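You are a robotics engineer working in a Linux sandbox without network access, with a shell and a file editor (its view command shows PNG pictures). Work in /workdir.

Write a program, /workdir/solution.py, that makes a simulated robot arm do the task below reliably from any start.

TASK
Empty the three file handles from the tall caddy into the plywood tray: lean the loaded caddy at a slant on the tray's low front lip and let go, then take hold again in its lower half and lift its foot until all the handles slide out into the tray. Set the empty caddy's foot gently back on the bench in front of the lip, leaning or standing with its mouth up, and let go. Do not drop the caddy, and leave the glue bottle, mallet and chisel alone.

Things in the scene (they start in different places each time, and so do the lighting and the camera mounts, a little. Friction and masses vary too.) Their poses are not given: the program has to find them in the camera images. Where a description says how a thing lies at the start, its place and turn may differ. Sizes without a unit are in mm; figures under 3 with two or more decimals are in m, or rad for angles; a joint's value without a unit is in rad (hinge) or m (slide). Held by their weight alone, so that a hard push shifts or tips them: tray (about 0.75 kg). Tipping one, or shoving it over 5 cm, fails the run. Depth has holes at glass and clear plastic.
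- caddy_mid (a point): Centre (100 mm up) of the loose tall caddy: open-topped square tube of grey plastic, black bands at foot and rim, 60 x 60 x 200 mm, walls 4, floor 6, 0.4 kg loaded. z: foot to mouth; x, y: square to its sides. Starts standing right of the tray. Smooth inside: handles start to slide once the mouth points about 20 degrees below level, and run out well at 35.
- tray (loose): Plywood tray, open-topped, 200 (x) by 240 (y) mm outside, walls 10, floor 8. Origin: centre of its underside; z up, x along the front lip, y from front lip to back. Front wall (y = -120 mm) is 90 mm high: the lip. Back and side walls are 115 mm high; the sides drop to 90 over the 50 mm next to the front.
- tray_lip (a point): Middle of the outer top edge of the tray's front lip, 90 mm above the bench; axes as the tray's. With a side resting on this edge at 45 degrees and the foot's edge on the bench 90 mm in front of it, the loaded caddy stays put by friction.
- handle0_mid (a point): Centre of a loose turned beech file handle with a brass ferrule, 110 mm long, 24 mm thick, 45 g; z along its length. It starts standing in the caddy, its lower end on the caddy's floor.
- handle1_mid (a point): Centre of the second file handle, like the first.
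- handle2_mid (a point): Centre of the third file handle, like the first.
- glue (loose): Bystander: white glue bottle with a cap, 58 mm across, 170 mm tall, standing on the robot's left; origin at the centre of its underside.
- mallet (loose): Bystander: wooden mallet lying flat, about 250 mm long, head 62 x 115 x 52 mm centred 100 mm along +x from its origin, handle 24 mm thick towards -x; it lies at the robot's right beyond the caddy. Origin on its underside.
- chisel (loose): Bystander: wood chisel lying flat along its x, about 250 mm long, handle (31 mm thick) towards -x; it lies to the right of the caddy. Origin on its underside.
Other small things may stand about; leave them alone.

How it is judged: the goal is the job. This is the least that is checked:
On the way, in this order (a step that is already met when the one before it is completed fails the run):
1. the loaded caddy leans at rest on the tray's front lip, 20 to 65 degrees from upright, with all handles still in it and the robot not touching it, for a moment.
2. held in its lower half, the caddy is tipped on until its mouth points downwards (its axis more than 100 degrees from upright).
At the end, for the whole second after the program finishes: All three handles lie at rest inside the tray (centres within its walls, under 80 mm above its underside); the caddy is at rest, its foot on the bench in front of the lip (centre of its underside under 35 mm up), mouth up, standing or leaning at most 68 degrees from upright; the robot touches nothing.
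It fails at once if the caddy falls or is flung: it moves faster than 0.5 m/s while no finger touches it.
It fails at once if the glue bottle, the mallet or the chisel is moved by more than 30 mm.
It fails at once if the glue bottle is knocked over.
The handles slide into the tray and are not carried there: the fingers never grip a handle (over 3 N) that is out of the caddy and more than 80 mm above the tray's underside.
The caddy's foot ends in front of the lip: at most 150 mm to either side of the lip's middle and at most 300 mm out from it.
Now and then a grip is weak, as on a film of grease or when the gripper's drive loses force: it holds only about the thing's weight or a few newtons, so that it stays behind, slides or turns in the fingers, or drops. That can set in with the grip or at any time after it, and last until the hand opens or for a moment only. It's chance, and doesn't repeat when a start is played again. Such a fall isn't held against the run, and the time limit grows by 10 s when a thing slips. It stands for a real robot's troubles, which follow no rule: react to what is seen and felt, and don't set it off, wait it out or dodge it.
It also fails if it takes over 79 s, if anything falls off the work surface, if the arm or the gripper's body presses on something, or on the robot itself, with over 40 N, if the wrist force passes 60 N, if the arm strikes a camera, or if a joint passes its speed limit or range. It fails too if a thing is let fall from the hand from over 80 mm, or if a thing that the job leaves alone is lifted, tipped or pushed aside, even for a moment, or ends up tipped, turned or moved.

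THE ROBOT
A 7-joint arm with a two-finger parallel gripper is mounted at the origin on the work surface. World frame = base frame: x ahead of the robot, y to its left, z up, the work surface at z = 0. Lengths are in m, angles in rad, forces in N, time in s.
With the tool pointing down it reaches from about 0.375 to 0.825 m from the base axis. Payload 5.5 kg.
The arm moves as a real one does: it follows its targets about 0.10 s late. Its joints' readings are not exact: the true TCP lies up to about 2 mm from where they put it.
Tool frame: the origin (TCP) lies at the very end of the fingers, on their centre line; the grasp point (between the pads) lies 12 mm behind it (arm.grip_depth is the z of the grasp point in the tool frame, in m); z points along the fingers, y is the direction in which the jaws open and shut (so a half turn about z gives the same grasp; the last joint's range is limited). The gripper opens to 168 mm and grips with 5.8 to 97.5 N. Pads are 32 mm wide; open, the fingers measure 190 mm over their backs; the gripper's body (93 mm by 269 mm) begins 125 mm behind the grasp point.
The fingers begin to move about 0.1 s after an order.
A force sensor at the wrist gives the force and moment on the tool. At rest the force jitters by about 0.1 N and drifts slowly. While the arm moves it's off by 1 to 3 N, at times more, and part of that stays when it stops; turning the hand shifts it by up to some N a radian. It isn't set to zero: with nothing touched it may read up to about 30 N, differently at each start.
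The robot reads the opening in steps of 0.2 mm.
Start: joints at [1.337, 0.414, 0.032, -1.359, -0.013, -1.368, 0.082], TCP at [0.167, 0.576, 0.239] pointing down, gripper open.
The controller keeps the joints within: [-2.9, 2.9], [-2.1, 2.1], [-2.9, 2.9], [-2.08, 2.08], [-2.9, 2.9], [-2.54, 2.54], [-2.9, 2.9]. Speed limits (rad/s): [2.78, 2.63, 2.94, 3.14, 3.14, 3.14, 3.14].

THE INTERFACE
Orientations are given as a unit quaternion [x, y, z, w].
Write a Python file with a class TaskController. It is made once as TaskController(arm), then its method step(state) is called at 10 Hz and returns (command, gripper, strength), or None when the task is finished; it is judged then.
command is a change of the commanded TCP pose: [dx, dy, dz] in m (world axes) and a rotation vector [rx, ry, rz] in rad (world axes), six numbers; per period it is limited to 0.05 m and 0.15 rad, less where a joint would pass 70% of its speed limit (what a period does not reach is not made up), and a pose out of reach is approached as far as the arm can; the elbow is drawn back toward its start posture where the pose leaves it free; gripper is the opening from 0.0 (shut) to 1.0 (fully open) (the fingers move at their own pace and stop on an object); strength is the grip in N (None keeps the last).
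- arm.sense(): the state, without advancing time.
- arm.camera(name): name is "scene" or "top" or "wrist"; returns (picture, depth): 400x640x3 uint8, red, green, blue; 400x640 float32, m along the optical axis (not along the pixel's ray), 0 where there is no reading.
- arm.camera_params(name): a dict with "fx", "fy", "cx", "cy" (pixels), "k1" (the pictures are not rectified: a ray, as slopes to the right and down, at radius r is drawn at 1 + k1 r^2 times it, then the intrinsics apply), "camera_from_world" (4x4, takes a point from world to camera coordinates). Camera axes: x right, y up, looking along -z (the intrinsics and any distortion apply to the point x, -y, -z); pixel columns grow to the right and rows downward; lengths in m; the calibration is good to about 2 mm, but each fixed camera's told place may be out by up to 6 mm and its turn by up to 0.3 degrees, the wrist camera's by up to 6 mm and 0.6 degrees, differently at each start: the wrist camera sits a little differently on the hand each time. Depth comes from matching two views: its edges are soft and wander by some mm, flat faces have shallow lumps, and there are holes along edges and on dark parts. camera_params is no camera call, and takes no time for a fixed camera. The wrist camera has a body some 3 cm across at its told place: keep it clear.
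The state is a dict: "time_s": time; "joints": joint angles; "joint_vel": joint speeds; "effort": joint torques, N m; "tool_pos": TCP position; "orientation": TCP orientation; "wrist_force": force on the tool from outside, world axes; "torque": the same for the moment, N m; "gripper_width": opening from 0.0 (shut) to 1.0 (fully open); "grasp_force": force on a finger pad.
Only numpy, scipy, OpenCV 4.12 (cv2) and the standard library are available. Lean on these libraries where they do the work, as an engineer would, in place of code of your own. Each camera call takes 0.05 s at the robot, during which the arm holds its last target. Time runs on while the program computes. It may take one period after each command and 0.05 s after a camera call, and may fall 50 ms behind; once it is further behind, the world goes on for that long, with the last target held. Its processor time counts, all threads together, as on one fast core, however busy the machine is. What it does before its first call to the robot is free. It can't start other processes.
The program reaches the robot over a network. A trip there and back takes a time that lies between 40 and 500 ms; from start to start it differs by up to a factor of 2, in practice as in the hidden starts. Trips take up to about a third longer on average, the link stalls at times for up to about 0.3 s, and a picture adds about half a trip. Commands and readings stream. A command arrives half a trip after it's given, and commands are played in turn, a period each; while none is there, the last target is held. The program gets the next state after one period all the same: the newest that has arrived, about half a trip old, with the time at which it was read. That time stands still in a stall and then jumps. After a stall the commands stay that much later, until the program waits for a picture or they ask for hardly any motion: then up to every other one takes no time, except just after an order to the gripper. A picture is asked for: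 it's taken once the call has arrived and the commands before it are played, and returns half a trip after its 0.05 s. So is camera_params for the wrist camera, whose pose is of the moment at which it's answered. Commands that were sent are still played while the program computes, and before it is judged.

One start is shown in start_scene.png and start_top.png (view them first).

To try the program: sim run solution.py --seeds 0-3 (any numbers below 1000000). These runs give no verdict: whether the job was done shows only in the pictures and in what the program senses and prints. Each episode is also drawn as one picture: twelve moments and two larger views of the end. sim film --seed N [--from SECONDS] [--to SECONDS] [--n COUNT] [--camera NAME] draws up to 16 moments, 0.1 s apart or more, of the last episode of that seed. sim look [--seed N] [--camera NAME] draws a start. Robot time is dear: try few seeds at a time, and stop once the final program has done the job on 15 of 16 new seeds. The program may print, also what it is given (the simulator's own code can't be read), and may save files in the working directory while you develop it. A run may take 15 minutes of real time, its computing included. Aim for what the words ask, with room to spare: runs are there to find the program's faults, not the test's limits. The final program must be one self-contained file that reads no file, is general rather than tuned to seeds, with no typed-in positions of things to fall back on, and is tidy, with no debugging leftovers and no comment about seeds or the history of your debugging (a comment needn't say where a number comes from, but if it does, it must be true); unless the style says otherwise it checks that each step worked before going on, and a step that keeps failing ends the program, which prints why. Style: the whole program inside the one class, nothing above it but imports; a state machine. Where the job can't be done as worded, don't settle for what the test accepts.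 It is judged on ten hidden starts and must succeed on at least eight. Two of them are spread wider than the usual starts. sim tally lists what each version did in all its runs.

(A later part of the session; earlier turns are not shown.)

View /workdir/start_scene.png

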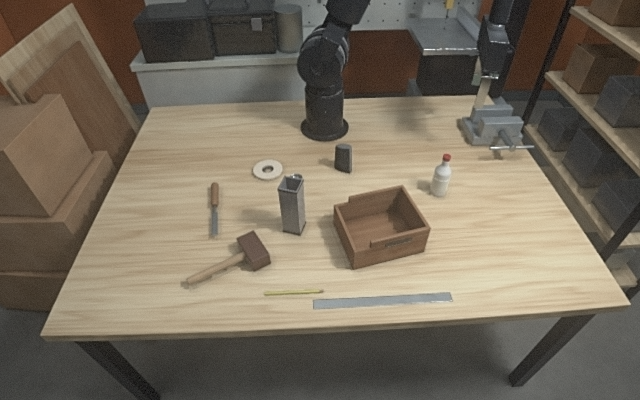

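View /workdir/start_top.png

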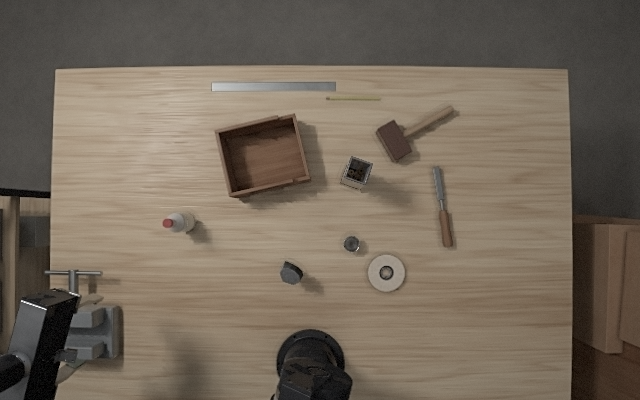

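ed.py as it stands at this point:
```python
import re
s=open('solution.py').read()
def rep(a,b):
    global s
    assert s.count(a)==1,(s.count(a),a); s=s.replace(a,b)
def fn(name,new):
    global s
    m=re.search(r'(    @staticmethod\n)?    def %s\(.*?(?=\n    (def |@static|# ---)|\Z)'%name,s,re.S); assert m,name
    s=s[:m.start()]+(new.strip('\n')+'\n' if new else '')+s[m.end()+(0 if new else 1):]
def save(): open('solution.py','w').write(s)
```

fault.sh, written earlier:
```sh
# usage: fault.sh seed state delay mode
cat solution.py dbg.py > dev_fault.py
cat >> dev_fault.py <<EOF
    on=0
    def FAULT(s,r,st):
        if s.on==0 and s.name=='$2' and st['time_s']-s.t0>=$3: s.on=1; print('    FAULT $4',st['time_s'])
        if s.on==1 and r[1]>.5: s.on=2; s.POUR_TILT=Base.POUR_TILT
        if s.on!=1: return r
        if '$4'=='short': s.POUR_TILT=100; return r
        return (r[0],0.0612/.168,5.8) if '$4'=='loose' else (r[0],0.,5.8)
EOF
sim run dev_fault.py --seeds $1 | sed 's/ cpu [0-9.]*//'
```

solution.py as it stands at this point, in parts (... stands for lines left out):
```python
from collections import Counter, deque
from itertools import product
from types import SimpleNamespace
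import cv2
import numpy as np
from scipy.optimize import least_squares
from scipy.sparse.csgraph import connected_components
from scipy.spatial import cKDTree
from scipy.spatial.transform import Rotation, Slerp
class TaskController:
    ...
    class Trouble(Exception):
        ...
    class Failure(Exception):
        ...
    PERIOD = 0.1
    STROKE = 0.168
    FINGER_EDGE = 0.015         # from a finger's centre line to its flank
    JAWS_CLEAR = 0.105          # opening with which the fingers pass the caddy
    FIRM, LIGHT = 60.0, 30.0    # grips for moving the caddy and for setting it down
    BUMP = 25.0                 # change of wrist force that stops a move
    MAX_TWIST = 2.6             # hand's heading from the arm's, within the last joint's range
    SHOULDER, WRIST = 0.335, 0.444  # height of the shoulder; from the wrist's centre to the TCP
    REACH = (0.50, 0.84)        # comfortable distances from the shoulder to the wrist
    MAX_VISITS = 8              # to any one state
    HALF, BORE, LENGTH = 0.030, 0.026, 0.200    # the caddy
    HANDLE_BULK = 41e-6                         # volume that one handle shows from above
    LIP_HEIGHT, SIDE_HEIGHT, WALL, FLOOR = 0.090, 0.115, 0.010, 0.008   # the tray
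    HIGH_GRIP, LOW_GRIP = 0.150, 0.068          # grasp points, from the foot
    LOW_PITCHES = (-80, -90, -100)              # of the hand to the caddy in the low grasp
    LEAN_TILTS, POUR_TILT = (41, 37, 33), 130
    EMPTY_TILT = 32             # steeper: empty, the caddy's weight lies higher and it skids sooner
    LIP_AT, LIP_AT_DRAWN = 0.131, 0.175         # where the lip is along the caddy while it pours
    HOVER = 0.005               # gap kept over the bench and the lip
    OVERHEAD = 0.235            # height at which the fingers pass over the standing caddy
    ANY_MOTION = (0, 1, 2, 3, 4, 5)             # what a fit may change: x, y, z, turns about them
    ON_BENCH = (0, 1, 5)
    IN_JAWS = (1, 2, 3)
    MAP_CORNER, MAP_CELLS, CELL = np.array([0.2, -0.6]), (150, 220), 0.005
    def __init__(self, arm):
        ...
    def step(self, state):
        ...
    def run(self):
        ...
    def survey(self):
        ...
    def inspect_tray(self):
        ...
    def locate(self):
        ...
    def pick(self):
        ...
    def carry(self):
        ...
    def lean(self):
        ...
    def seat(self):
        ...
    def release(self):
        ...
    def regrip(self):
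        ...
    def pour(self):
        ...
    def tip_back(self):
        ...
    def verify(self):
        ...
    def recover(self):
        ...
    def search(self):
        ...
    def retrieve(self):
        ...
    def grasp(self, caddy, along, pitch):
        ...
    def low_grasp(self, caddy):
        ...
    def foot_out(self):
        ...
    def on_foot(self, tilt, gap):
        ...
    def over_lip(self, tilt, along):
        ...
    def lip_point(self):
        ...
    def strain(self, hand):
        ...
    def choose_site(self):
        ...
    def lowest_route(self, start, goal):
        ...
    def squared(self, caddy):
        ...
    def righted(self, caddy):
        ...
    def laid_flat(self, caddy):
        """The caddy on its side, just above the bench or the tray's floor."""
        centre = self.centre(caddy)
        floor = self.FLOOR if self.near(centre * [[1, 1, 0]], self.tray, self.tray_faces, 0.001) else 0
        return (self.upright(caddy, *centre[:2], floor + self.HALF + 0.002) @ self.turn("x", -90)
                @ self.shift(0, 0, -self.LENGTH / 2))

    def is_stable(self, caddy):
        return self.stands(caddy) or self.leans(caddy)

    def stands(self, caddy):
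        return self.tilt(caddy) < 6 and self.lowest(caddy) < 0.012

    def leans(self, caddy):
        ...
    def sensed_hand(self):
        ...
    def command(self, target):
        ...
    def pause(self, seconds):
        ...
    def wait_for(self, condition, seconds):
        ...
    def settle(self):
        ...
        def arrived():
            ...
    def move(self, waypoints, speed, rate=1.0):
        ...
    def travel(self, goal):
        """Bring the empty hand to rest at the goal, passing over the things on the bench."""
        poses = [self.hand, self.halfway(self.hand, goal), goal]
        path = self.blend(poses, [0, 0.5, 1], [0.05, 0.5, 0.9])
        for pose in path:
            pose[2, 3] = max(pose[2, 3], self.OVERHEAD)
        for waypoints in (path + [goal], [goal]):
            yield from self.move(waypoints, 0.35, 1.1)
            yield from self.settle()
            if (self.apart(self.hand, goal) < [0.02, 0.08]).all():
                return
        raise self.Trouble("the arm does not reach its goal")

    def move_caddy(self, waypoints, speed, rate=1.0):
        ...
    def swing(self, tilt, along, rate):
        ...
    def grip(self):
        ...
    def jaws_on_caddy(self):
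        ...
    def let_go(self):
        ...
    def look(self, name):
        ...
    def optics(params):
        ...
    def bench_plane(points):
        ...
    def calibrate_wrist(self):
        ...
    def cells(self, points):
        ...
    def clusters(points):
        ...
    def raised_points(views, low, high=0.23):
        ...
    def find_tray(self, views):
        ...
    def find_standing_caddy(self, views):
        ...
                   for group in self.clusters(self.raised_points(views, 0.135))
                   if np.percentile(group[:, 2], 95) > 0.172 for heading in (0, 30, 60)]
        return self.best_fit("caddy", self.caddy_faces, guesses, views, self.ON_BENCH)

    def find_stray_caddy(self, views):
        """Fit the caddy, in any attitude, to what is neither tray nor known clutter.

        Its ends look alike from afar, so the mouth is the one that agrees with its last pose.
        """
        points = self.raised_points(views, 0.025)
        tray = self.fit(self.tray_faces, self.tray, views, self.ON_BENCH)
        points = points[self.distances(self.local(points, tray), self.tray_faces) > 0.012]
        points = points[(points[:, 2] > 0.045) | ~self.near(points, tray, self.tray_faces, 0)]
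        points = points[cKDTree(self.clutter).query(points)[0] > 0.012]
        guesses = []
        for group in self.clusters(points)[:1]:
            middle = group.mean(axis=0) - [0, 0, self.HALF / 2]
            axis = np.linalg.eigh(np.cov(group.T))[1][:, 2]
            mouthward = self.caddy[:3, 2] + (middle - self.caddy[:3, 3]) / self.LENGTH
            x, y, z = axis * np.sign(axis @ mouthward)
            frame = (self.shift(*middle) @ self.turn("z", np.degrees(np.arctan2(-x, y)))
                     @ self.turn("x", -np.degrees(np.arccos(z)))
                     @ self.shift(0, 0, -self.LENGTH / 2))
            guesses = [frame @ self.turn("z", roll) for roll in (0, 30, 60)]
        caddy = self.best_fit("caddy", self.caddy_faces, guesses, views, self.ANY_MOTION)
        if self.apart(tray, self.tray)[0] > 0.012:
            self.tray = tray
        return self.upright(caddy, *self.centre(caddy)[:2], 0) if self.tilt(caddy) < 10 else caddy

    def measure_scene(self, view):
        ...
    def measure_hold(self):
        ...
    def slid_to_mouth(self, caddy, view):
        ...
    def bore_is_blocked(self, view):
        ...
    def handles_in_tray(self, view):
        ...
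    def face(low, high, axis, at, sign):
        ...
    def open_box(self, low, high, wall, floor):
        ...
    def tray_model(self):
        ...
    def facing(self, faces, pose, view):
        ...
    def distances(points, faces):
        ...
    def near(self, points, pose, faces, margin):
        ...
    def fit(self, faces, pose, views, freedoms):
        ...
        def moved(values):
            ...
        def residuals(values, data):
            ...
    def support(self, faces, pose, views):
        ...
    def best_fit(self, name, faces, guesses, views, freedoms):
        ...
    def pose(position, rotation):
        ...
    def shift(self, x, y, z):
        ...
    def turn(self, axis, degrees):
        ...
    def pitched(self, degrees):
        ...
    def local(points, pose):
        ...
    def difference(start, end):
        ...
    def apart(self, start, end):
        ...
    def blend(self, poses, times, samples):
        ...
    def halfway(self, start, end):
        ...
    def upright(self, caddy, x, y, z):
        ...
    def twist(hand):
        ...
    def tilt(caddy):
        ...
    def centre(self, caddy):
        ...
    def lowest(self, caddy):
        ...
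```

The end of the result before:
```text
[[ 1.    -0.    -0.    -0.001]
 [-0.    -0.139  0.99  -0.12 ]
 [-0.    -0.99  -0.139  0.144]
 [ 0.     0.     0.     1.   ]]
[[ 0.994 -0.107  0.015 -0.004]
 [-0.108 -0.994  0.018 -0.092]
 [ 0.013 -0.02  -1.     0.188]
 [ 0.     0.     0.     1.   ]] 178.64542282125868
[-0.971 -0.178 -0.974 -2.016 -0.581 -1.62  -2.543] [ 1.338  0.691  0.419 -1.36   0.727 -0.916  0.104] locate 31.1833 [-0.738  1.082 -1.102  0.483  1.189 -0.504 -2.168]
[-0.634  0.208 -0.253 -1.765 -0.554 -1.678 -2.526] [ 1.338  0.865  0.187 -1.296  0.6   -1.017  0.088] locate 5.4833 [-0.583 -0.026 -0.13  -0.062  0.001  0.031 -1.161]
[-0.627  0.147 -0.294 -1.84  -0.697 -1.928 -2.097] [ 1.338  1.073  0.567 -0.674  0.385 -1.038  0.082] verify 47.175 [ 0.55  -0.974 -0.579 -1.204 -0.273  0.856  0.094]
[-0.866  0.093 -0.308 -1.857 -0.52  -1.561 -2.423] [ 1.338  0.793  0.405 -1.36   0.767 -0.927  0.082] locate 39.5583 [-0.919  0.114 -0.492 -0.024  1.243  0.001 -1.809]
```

```bash
cd /workdir; cat > e5.py <<'E'
from ed import *
rep("so the mouth is the one that agrees with its last pose.\n","so the mouth is the one that agrees with its last pose,\n        except that outside the tray it is taken to have landed foot first.\n")
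rep("            x, y, z = axis * np.sign","            if not self.over_tray(middle):\n                mouthward[2] = 3\n            x, y, z = axis * np.sign")
rep("self.FLOOR if self.near(centre * [[1, 1, 0]], self.tray, self.tray_faces, 0.001) else 0","self.FLOOR if self.over_tray(centre) else 0")
rep("    def is_stable(","    def over_tray(self, point):\n        return self.near(point * [[1, 1, 0]], self.tray, self.tray_faces, 0.001)[0]\n\n    def is_stable(")
rep("0.35, 1.1)","0.35, 0.95)")
save()
E
python3 e5.py; F(){ bash fault.sh "$@" | awk 'NR<3||/FAULT/{if(/FAULT/)p=1; else print} p' | grep -v "hold foot"; }; F 13 pour 3.8 loose; F 16 pour 4.6 loose;  F 17 tip_back 0.3 loose
```

```bash
cd /workdir; sed -n 1,500p solution.py; awk 'length>100{print FILENAME":"FNR": "length}' solution.py; wc -l solution.py
```

```text
seed 13: ran (74.05 s, 0.57 s of it while the program computed)
  peaks (forces smoothed over 0.04 s; joint_speed as a share of its limit): {'wrist_N': 12.64, 'joint_speed': 0.39}
        FAULT loose 26.4083
    Trouble in pour: the caddy is not in the hand.
    27.1 recover
    27.9 search
    31.1 locate
        scene foot [  3.9 -86.6   0. ] tilt 0.0 yaw 2.8 low 0.0 sup 0.44 tray [575.1  13.1] -8.4 sup 0.64 lane 0.000 41 -80
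    34.7 pick
    37.2 carry
        lift 0.016
    38.8 lean
    42.0 seat
    43.5 release
    44.2 locate
        scene foot [   3.3 -103.9   19.4] tilt 41.1 yaw -0.4 low -0.4 sup 0.45 tray [575.3  13. ] -8.3 sup 0.59 lane 0.000 41 -80
    46.9 verify
    A handle is still in the caddy: pouring again.
    49.5 locate
        scene foot [   4.7 -103.6   20. ] tilt 41.1 yaw -0.5 low 0.1 sup 0.43 tray [574.7  12.9] -8.4 sup 0.56 lane 0.000 41 -80
    51.8 regrip
    54.0 pour
    61.3 tip_back
    65.6 seat
    67.2 release
    68.0 locate
        scene foot [  5.5 -82.2  14.8] tilt 31.1 yaw -0.5 low -0.9 sup 0.42 tray [575.5  14.3] -8.3 sup 0.48 lane 0.006 32 -80
    69.8 verify
    Done: the empty caddy leans on the lip; the tray shows 3.3 handles' worth.
seed 13 drawn, picture: /workdir/pics/film_24_13.png
1 run
seed 16: ran (47.88 s, 0.49 s of it while the program computed)
  peaks (forces smoothed over 0.04 s; joint_speed as a share of its limit): {'wrist_N': 9.17, 'joint_speed': 0.4}
        FAULT loose 23.9833
    Trouble in pour: the caddy is not in the hand.
    25.5 recover
    26.2 search
    29.3 locate
        scene foot [  5.3 -13.5 132.1] tilt 110.6 yaw -0.0 low 33.4 sup 0.44 tray [552.3 -33.8] -5.3 sup 0.59 lane 0.002 41 -80
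    32.5 retrieve
    39.8 seat
    41.5 release
    42.1 locate
        scene foot [   3.4 -101.2   18.3] tilt 40.4 yaw -0.0 low -1.3 sup 0.40 tray [554.2 -33.6] -5.4 sup 0.58 lane 0.002 41 -80
    43.9 verify
    Done: the empty caddy leans on the lip; the tray shows 3.2 handles' worth.
seed 16 drawn, picture: /workdir/pics/film_25_16.png
1 run
seed 17: ran (42.47 s, 0.53 s of it while the program computed)
  peaks (forces smoothed over 0.04 s; joint_speed as a share of its limit): {'wrist_N': 8.35, 'joint_speed': 0.48}
        FAULT loose 28.875
    Trouble in tip_back: the caddy is not in the hand.
    30.1 recover
    31.1 search
    34.5 locate
        scene foot [  -3.4 -132.4   23.8] tilt 51.0 yaw -3.3 low -0.2 sup 0.40 tray [580.4  -7.3] -5.0 sup 0.40 lane 0.000 32 -80
    38.4 verify
    Done: the empty caddy leans on the lip; the tray shows 3.3 handles' worth.
seed 17 drawn, picture: /workdir/pics/film_26_17.png
1 run
```

```text
from collections import Counter, deque
from itertools import product
from types import SimpleNamespace

import cv2
import numpy as np
from scipy.optimize import least_squares
from scipy.sparse.csgraph import connected_components
from scipy.spatial import cKDTree
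from scipy.spatial.transform import Rotation, Slerp


class TaskController:
    """Leans a caddy on a tray's lip, regrips it low, pours it out and sets it back.

    A state machine: each state is a generator that yields one command a period and
    returns the next state.

        survey -> inspect_tray -> locate -> pick -> carry -> lean -> seat -> release
               -> locate -> regrip -> pour -> tip_back -> seat -> release -> locate -> verify

    A slip or a collision leads to `recover`. A caddy that has gone missing is found by
    `search` and put back on the lip by `retrieve`.

    Poses are 4x4 matrices. The tray frame lies on the bench under the middle of the
    lip, y into the tray. The caddy frame lies in the middle of the foot, z to the mouth,
    x along the jaws. Tilts and pitches are in degrees from upright, toward the tray.
    """

    class Trouble(Exception):
        """A step went wrong, and may be tried again."""

    class Failure(Exception):
        """The job cannot be finished."""

    PERIOD = 0.1
    STROKE = 0.168
    FINGER_EDGE = 0.015         # from a finger's centre line to its flank
    JAWS_CLEAR = 0.105          # opening with which the fingers pass the caddy
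    FIRM, LIGHT = 60.0, 30.0    # grips for moving the caddy and for setting it down
    BUMP = 25.0                 # change of wrist force that stops a move
    MAX_TWIST = 2.6             # hand's heading from the arm's, within the last joint's range
    SHOULDER, WRIST = 0.335, 0.444  # height of the shoulder; from the wrist's centre to the TCP
    REACH = (0.50, 0.84)        # comfortable distances from the shoulder to the wrist
    MAX_VISITS = 8              # to any one state

    HALF, BORE, LENGTH = 0.030, 0.026, 0.200    # the caddy
    HANDLE_BULK = 41e-6                         # volume that one handle shows from above
    LIP_HEIGHT, SIDE_HEIGHT, WALL, FLOOR = 0.090, 0.115, 0.010, 0.008   # the tray
    HIGH_GRIP, LOW_GRIP = 0.150, 0.068          # grasp points, from the foot
    LOW_PITCHES = (-80, -90, -100)              # of the hand to the caddy in the low grasp
    LEAN_TILTS, POUR_TILT = (41, 37, 33), 130
    EMPTY_TILT = 32             # steeper: empty, the caddy's weight lies higher and it skids sooner
    LIP_AT, LIP_AT_DRAWN = 0.131, 0.175         # where the lip is along the caddy while it pours
    HOVER = 0.005               # gap kept over the bench and the lip
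    OVERHEAD = 0.235            # height at which the fingers pass over the standing caddy

    ANY_MOTION = (0, 1, 2, 3, 4, 5)             # what a fit may change: x, y, z, turns about them
    ON_BENCH = (0, 1, 5)
    IN_JAWS = (1, 2, 3)

    MAP_CORNER, MAP_CELLS, CELL = np.array([0.2, -0.6]), (150, 220), 0.005

    def __init__(self, arm):
        cv2.setNumThreads(1)
        self.arm = arm
        h, b = self.HALF, self.BORE
        self.caddy_faces = self.open_box([-h, -h, 0], [h, h, self.LENGTH], h - b, 0.006)
        self.tray_faces = self.tray_model()
        self.lenses = {}
        self.reading = None
        self.hand = None            # commanded TCP pose
        self.home = None
        self.trail = deque(maxlen=15)   # the latest commanded positions
        self.opening, self.strength = self.STROKE, self.FIRM
        self.mount = None           # wrist camera in the tool frame
        self.tray = self.caddy = None
        self.hold = None            # caddy in the tool frame, while it is held
        self.stayed = False         # whether it stayed put while the hand last moved
        self.clutter = None         # points on the things to be left alone
        self.lane = None            # where along the lip the caddy goes
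        self.lean_tilt, self.low_pitch = self.LEAN_TILTS[0], self.LOW_PITCHES[0]
        self.poured = False
        self.machine = self.run()

    def step(self, state):
        self.reading = state
        command = next(self.machine, None)
        if command is None:
            return None
        return command, self.opening / self.STROKE, self.strength

    def run(self):
        self.hand = self.home = self.sensed_hand()
        state, visits = self.survey, Counter()
        while state is not None:
            name = state.__name__
            visits[name] += 1
            try:
                if visits[name] > self.MAX_VISITS:
                    raise self.Failure(f"no progress after {self.MAX_VISITS} tries")
                state = yield from state()
            except self.Trouble as trouble:
                print(f"Trouble in {name}: {trouble}.")
                state = self.recover
            except self.Failure as failure:
                print(f"Giving up in {name}: {failure}.")
                return

    # ------------------------------------------------------------------ states

    def survey(self):
        """Find the tray, the caddy and the clutter with the fixed cameras."""
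        yield from self.settle()
        if self.mount is None:
            self.calibrate_wrist()
        views = [self.look("top"), self.look("scene")]
        self.tray = self.find_tray(views)
        self.caddy = self.find_standing_caddy(views)
        points = self.raised_points(views, 0.013)
        self.clutter = points[~self.near(points, self.tray, self.tray_faces, 0.025)
                              & ~self.near(points, self.caddy, self.caddy_faces, 0.025)]
        return self.inspect_tray

    def inspect_tray(self):
        """Measure the tray from close by, and choose where the caddy is to lean."""
        self.opening = self.JAWS_CLEAR
        yield from self.travel(self.tray @ self.shift(0, 0.08, 0.26) @ self.pitched(0))
        tray = self.best_fit("tray", self.tray_faces, [self.tray], [self.look("wrist")],
                             self.ON_BENCH)
        camera_error = tray[:3, 3] - self.tray[:3, 3]
        self.tray, self.caddy = tray, self.shift(*camera_error) @ self.caddy
        self.clutter += camera_error
        self.choose_site()
        return self.locate

    def locate(self):
        """Measure the free caddy from close by, and go on from the way it rests."""
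        self.caddy = self.squared(self.caddy)
        if self.stands(self.caddy):
            viewpoint = self.caddy @ self.shift(0, 0.025, 0.25) @ self.pitched(0)
        else:
            viewpoint = self.low_grasp(self.caddy) @ self.shift(0, 0, -0.08)
        yield from self.travel(viewpoint)
        self.measure_scene(self.look("wrist"))
        if self.stands(self.caddy):
            return self.pick
        if self.leans(self.caddy):
            return self.verify if self.poured else self.regrip
        return self.retrieve

    def pick(self):
        """Take the standing caddy from above."""
        grasp = self.grasp(self.caddy, self.HIGH_GRIP, 0)
        yield from self.move([grasp @ self.shift(0, 0, -0.08), grasp], 0.15)
        yield from self.grip()
        return self.carry

    def carry(self):
        """Bring the caddy upright, and no higher than need be, to the front of the lip."""
        start, goal = self.caddy, self.on_foot(0, self.HOVER)
        route, height = self.lowest_route(start, goal)
        up = self.shift(0, 0, height)
        yield from self.move_caddy([up @ start], 0.08)
        yield from self.move_caddy([up @ pose for pose in route], 0.12, 0.9)
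        return self.lean

    def lean(self):
        """Tip the caddy about its foot's edge until it is just short of the lip."""
        for tilts in np.split(np.linspace(0, self.lean_tilt - 1, 12), [5, 9]):
            yield from self.move_caddy([self.on_foot(t, self.HOVER) for t in tilts], 0.10, 0.6)
        return self.seat

    def seat(self):
        """Lower the caddy until the wrist feels that it is borne, and see that it can stay."""
        self.strength = self.LIGHT
        if not (yield from self.settle()):
            raise self.Trouble("the arm does not reach the place")
        forces, creep = [], 0.0005
        for _ in range(round((self.lowest(self.caddy) + 0.008) / creep)):
            forces.append(self.reading["wrist_force"][2])
            if forces[-1] - np.median(forces) > 2.5:
                overshoot = self.reading["tool_pos"][2] - self.hand[2, 3]
                yield self.command(self.shift(0, 0, np.clip(overshoot, 0, 0.003)) @ self.hand)
                break
            yield self.command(self.shift(0, 0, -creep) @ self.hand)
        self.measure_hold()
        if not self.is_stable(self.caddy):
            raise self.Trouble("the caddy would not stay where it is")
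        return self.release

    def release(self):
        """Let go of the seated caddy."""
        yield from self.let_go()
        return self.locate

    def regrip(self):
        """Take the leaning caddy in its lower half."""
        self.lane = np.clip(self.local(self.centre(self.caddy), self.tray)[0], -0.05, 0.05)
        grasp = self.low_grasp(self.caddy)
        yield from self.move([grasp @ self.shift(0, 0, -0.06), grasp], 0.15)
        yield from self.grip()
        return self.pour

    def pour(self):
        """Lift the foot so that the caddy turns over the lip, then draw it off the handles."""
        yield from self.swing(56, self.LIP_AT - 0.008, 0.5)
        yield from self.swing(98, self.LIP_AT, 0.7)
        self.poured = True
        yield from self.swing(self.POUR_TILT, self.LIP_AT, 0.5)
        yield from self.pause(0.8)
        yield from self.swing(self.POUR_TILT + 3, self.LIP_AT_DRAWN, 0.5)
        yield from self.pause(0.6)
        return self.tip_back

    def tip_back(self):
        """Turn the caddy back over the lip until its foot is just above the bench."""
        if self.poured:
            self.lean_tilt = self.EMPTY_TILT
        if self.tilt(self.caddy) > 95:
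            yield from self.swing(88, min(self.lip_point()[2], self.LIP_AT_DRAWN), 0.8)
        if self.tilt(self.caddy) > self.lean_tilt + 14:
            along = np.hypot(self.LIP_HEIGHT, self.foot_out()) + 0.005
            yield from self.swing(self.lean_tilt + 10, along, 0.7)
        yield from self.move_caddy([self.on_foot(self.lean_tilt, self.HOVER)], 0.06, 0.4)
        return self.seat

    def verify(self):
        """Look down the leaning caddy's bore and into the tray."""
        viewpoints = []
        for distance, pitch in product((0.34, 0.31, 0.28), (-18, -8)):
            viewpoint = self.caddy @ self.shift(0, 0, self.LENGTH + distance) @ self.pitched(pitch)
            viewpoints.append(viewpoint @ self.shift(*-self.mount[:3, 3]))
        yield from self.travel(min(viewpoints, key=self.strain))
        view = self.look("wrist")
        if self.bore_is_blocked(view):
            print("A handle is still in the caddy: pouring again.")
            self.poured = False
            return self.locate
        seen = self.handles_in_tray(view)
        if seen < 2.5:
            raise self.Failure(f"the caddy is empty, but the tray shows only {seen:.1f} handles")
        print(f"Done: the empty caddy leans on the lip; the tray shows {seen:.1f} handles' worth.")
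        return None

    def recover(self):
        """Put the caddy down for a fresh grip if it is still held, else go and look for it."""
        yield from self.settle()
        if self.caddy is None:
            return self.survey
        if self.lane is None:
            return self.inspect_tray
        if self.hold is None:
            yield from self.let_go()
            return self.search
        self.measure_hold()
        if self.stayed or (self.is_stable(self.caddy) and self.lowest(self.caddy) < 0.002):
            return self.release
        tilt = self.tilt(self.caddy)
        across, below, along = self.lip_point()
        square = self.caddy[:3, 0] @ self.tray[:3, 0] > 0.95
        if tilt > 26 and square and abs(across) < 0.04 and below > 0.02 and along < self.LENGTH:
            return self.tip_back
        if tilt < 45:
            yield from self.move_caddy([self.righted(self.caddy)], 0.08, 0.5)
            return self.seat
        yield from self.move_caddy([self.laid_flat(self.caddy)], 0.06, 0.4)
        return self.release

    def search(self):
        """Move the hand out of the fixed cameras' view and find the caddy, however it lies."""
        yield from self.travel(self.home)
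        views = [self.look("top"), self.look("scene")]
        self.caddy = self.find_stray_caddy(views)
        return self.locate

    def retrieve(self):
        """Pick up a caddy that has fallen or lies across the lip, and bring it back to lean."""
        grasp = self.low_grasp(self.caddy)
        yield from self.move([grasp @ self.shift(0, 0, -0.06), grasp], 0.08)
        yield from self.grip()
        start = self.caddy
        yield from self.move_caddy([self.shift(0, 0, 0.02) @ start], 0.08)
        lifted = self.shift(0, 0, 0.125 - self.lowest(start)) @ start
        goal = self.on_foot(self.lean_tilt, 0.11)
        via = self.halfway(*(pose @ np.linalg.inv(self.hold) for pose in (lifted, goal)))
        yield from self.move_caddy([lifted, via @ self.hold, goal], 0.15, 0.9)
        yield from self.move_caddy([self.on_foot(self.lean_tilt, self.HOVER)], 0.10)
        return self.seat

    # ---------------------------------------------------------------- planning

    def grasp(self, caddy, along, pitch):
        """Hand pose that grips `along` from the foot, pitched relative to the caddy's axis."""
        return (caddy @ self.shift(0, 0, along) @ self.pitched(pitch)
                @ self.shift(0, 0, -self.arm.grip_depth))

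    def low_grasp(self, caddy):
        return self.grasp(caddy, self.LOW_GRIP, self.low_pitch) @ self.shift(0, 0, 0.008)

    def foot_out(self):
        """How far in front of the lip the leaning caddy's foot touches the bench."""
        return self.LIP_HEIGHT * np.tan(np.radians(self.lean_tilt))

    def on_foot(self, tilt, gap):
        """Caddy pose with the edge of its foot in front of the lip, `gap` above the bench."""
        return (self.tray @ self.shift(self.lane, -self.foot_out(), gap)
                @ self.turn("x", -tilt) @ self.shift(0, -self.HALF, 0))

    def over_lip(self, tilt, along):
        """Caddy pose whose lower side passes just over the lip, at most `along` from the foot."""
        rise = np.cos(np.radians(tilt))
        if along * rise > self.LIP_HEIGHT:
            along = self.LIP_HEIGHT / rise
        gap = self.HOVER + self.WALL / 2 * abs(rise)
        return (self.tray @ self.shift(self.lane, self.WALL / 2, self.LIP_HEIGHT)
                @ self.turn("x", -tilt) @ self.shift(0, -self.HALF - gap, -along))

    def lip_point(self):
        """The top of the lip, in the caddy's frame."""
        return self.local((self.tray @ [self.lane, self.WALL / 2, self.LIP_HEIGHT, 1])[:3], self.caddy)

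    def strain(self, hand):
        """How far a hand pose lies outside the arm's comfortable reach."""
        distance = np.linalg.norm(hand[:3, 3] - self.WRIST * hand[:3, 2] - [0, 0, self.SHOULDER])
        return abs(distance - np.clip(distance, *self.REACH))

    def choose_site(self):
        """Take the lip's middle and the first tilt and pitch, unless clutter or reach object."""
        clutter = self.clutter[::2]
        on_bench = self.local(clutter, self.tray)[:, :2]
        sites = []
        for site in product(np.linspace(-0.048, 0.048, 7), self.LEAN_TILTS, self.LOW_PITCHES):
            self.lane, self.lean_tilt, self.low_pitch = site
            hands = [self.low_grasp(self.on_foot(self.EMPTY_TILT, 0)),
                     self.low_grasp(self.over_lip(self.POUR_TILT, self.LIP_AT)),
                     self.grasp(self.on_foot(self.lean_tilt, 0), self.HIGH_GRIP, 0)]
            half = self.foot_out() / 2 + self.HALF
            from_caddy = abs(on_bench - [self.lane, -half]) - [self.HALF, half]
            from_body = abs(self.local(clutter, hands[0]) - [0, 0, -0.3]) - [0.047, 0.135, 0.163]
            room = min(gaps.max(axis=1).min(initial=0.03) for gaps in (from_caddy, from_body))
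            merit = (room - 0.6 * sum(map(self.strain, hands)) - 0.3 * abs(self.lane)
                     + 0.0005 * (self.lean_tilt + self.low_pitch))
            if room > 0:
                sites.append((merit, site))
        if not sites:
            raise self.Failure("there is no room for the caddy in front of the lip")
        self.lane, self.lean_tilt, self.low_pitch = max(sites)[1]

    def lowest_route(self, start, goal):
        """Upright poses from start to goal, and the lift that clears all that is on the way."""
        top = np.mgrid[-0.1:0.1:41j, 0:0.24:49j, 0:1].reshape(3, -1).T + [0, 0, self.SIDE_HEIGHT]
        things = np.vstack([self.clutter, self.local(top, np.linalg.inv(self.tray))])
        goal = self.shift(0, 0, -goal[2, 3]) @ goal
        options = []
        for dx, dy in ((0, 0), (0, -1), (1, 0), (-1, 0), (0, 1), (1, 1), (-1, 1), (2, 0), (-2, 0)):
            aside = self.shift(*self.tray[:3, :2] @ [0.04 * dx, 0.04 * dy])
            via = aside @ self.blend([start, goal], [0, 1], [0.5])[0]
            height = 0.0
            for share, pose in enumerate(self.blend([start, via, goal], [0, 8, 16], range(17))):
                margin = min(0.008 + 0.003 * share, 0.018)
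                under = abs(self.local(things, pose)[:, :2]).max(axis=1) < self.HALF + margin
                height = things[under, 2].max(initial=height)
            options.append(([via, goal], height + 0.016))
            if height == 0:
                break
        return min(options, key=lambda option: option[1])

    def squared(self, caddy):
        """Of the square caddy's four equivalent frames, the one that suits the jaws."""
        frames = [caddy @ self.turn("z", 90 * quarter) for quarter in range(4)]
        if self.tilt(caddy) > 10:
            return min(frames, key=lambda frame: frame[2, 1])
        frames = [f for f in frames if 0 < self.twist(f @ self.pitched(0)) < self.MAX_TWIST]
        return max(frames, key=lambda frame: frame[:3, 0] @ self.tray[:3, 0])

    def righted(self, caddy):
        """The caddy upright, just above the bench and clear of the tray."""
        x, y, _ = self.local(caddy[:3, 3], self.tray)
        return self.upright(caddy, *(self.tray @ [x, min(y, -0.055), self.HOVER, 1])[:3])

    def laid_flat(self, caddy):
        """The caddy on its side, just above the bench or the tray's floor."""
        centre = self.centre(caddy)
        floor = self.FLOOR if self.over_tray(centre) else 0
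        return (self.upright(caddy, *centre[:2], floor + self.HALF + 0.002) @ self.turn("x", -90)
                @ self.shift(0, 0, -self.LENGTH / 2))

    def over_tray(self, point):
        return self.near(point * [[1, 1, 0]], self.tray, self.tray_faces, 0.001)[0]

    def is_stable(self, caddy):
        return self.stands(caddy) or self.leans(caddy)

    def stands(self, caddy):
        return self.tilt(caddy) < 6 and self.lowest(caddy) < 0.012

    def leans(self, caddy):
        """Whether the foot is on the bench and the lower side on the lip."""
        pose = np.linalg.inv(self.tray) @ caddy
        if not 24 < self.tilt(pose) < 60 or pose[1, 2] < 2 * abs(pose[0, 2]):
            return False
        edge = (pose @ [0, self.HALF, 0, 1])[:3]
        x, y, _ = edge + pose[:3, 2] * (self.LIP_HEIGHT - edge[2]) / pose[2, 2]
        return abs(x) < 0.07 and abs(y) < 0.015 and self.lowest(caddy) < 0.008

    # ------------------------------------------------------------------ motion

    def sensed_hand(self):
        reading = self.arm.sense()
        return self.pose(reading["tool_pos"], Rotation.from_quat(reading["orientation"]))

    def command(self, target):
        change = self.difference(self.hand, target)
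        self.hand = target
        self.trail.append(target[:3, 3])
        return change

    def pause(self, seconds):
        for _ in range(round(seconds / self.PERIOD)):
            yield np.zeros(6)

    def wait_for(self, condition, seconds):
        for _ in range(round(seconds / self.PERIOD)):
            if condition():
                return True
            yield np.zeros(6)
        return False

    def settle(self):
        """Wait until the hand is at its target; if it does not get there, hold it where it is."""
        def arrived():
            return (self.apart(self.sensed_hand(), self.hand) < [0.003, 0.008]).all()

        if (yield from self.wait_for(arrived, 1.5)):
            yield from self.pause(0.2)
            return True
        self.hand = self.sensed_hand()
        return False

    def move(self, waypoints, speed, rate=1.0):
        """Pass smoothly through the waypoints; back off if the hand runs into something."""
        poses = [self.hand] + list(waypoints)
        spans = np.array([self.apart(a, b) for a, b in zip(poses, poses[1:])]) / [speed, rate]
        times = np.r_[0, np.cumsum(spans.max(axis=1) + 1e-6)]
        paces = np.convolve(np.ones(int(times[-1] / self.PERIOD) + 1), [1, 2, 2, 1])
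        path = self.blend(poses, times / times[-1], np.cumsum(paces) / paces.sum())
        if any(abs(self.twist(pose)) > self.MAX_TWIST + 0.2 or pose[2, 2] > -0.3 for pose in path):
            raise self.Failure("the hand would have to turn too far")
        free = self.reading["wrist_force"]
        self.trail.append(self.reading["tool_pos"])
        for index, pose in enumerate(path):
            if np.linalg.norm(self.trail - self.reading["tool_pos"], axis=1).min() > 0.04:
                raise self.Trouble("the arm does not follow")
            if np.linalg.norm(self.reading["wrist_force"] - free) > self.BUMP:
                for earlier in ([poses[0]] + path[:index])[::-2][:5]:
                    yield self.command(earlier)
                raise self.Trouble("the hand ran into something")
            yield self.command(pose)

    def travel(self, goal):
        """Bring the empty hand to rest at the goal, passing over the things on the bench."""
        poses = [self.hand, self.halfway(self.hand, goal), goal]
        path = self.blend(poses, [0, 0.5, 1], [0.05, 0.5, 0.9])
        for pose in path:
            pose[2, 3] = max(pose[2, 3], self.OVERHEAD)
        for waypoints in (path + [goal], [goal]):
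            yield from self.move(waypoints, 0.35, 0.95)
            yield from self.settle()
            if (self.apart(self.hand, goal) < [0.02, 0.08]).all():
                return
        raise self.Trouble("the arm does not reach its goal")

    def move_caddy(self, waypoints, speed, rate=1.0):
        """Move the held caddy through the waypoints, and see that it has come along."""
        middle = self.shift(0, 0, self.LENGTH / 2)
        tolerance = [0.007, np.radians(4)]
        hold, start = self.hold, self.caddy
        yield from self.move([pose @ np.linalg.inv(hold) for pose in waypoints], speed, rate)
        self.measure_hold()
        slip = self.apart(hold @ middle, self.hold @ middle)
        if (slip > tolerance).any():
            self.stayed = (self.apart(start @ middle, self.caddy @ middle) < tolerance).all()
            raise self.Trouble(f"the caddy slipped by {slip[0] * 1000:.0f} mm and "
                               f"{np.degrees(slip[1]):.0f} degrees")

    def swing(self, tilt, along, rate):
        """Turn the held caddy over the lip to a tilt, ending with the lip `along` from the foot."""
        now = self.tilt(self.caddy), self.lip_point()[2]
        stages = np.linspace(now, (tilt, along), 7)[1:]
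        yield from self.move_caddy([self.over_lip(*stage) for stage in stages], 0.08, rate)

    def grip(self):
        if not (yield from self.settle()):
            raise self.Trouble("the hand does not reach the caddy")
        self.opening, self.strength = 0.0, self.LIGHT
        if not (yield from self.wait_for(
                lambda: self.jaws_on_caddy() and self.reading["grasp_force"] > 1, 2.5)):
            raise self.Trouble("the jaws did not close on the caddy")
        self.strength = self.FIRM
solution.py:321: 103
solution.py:627: 103
solution.py:810: 102
890 solution.py
```

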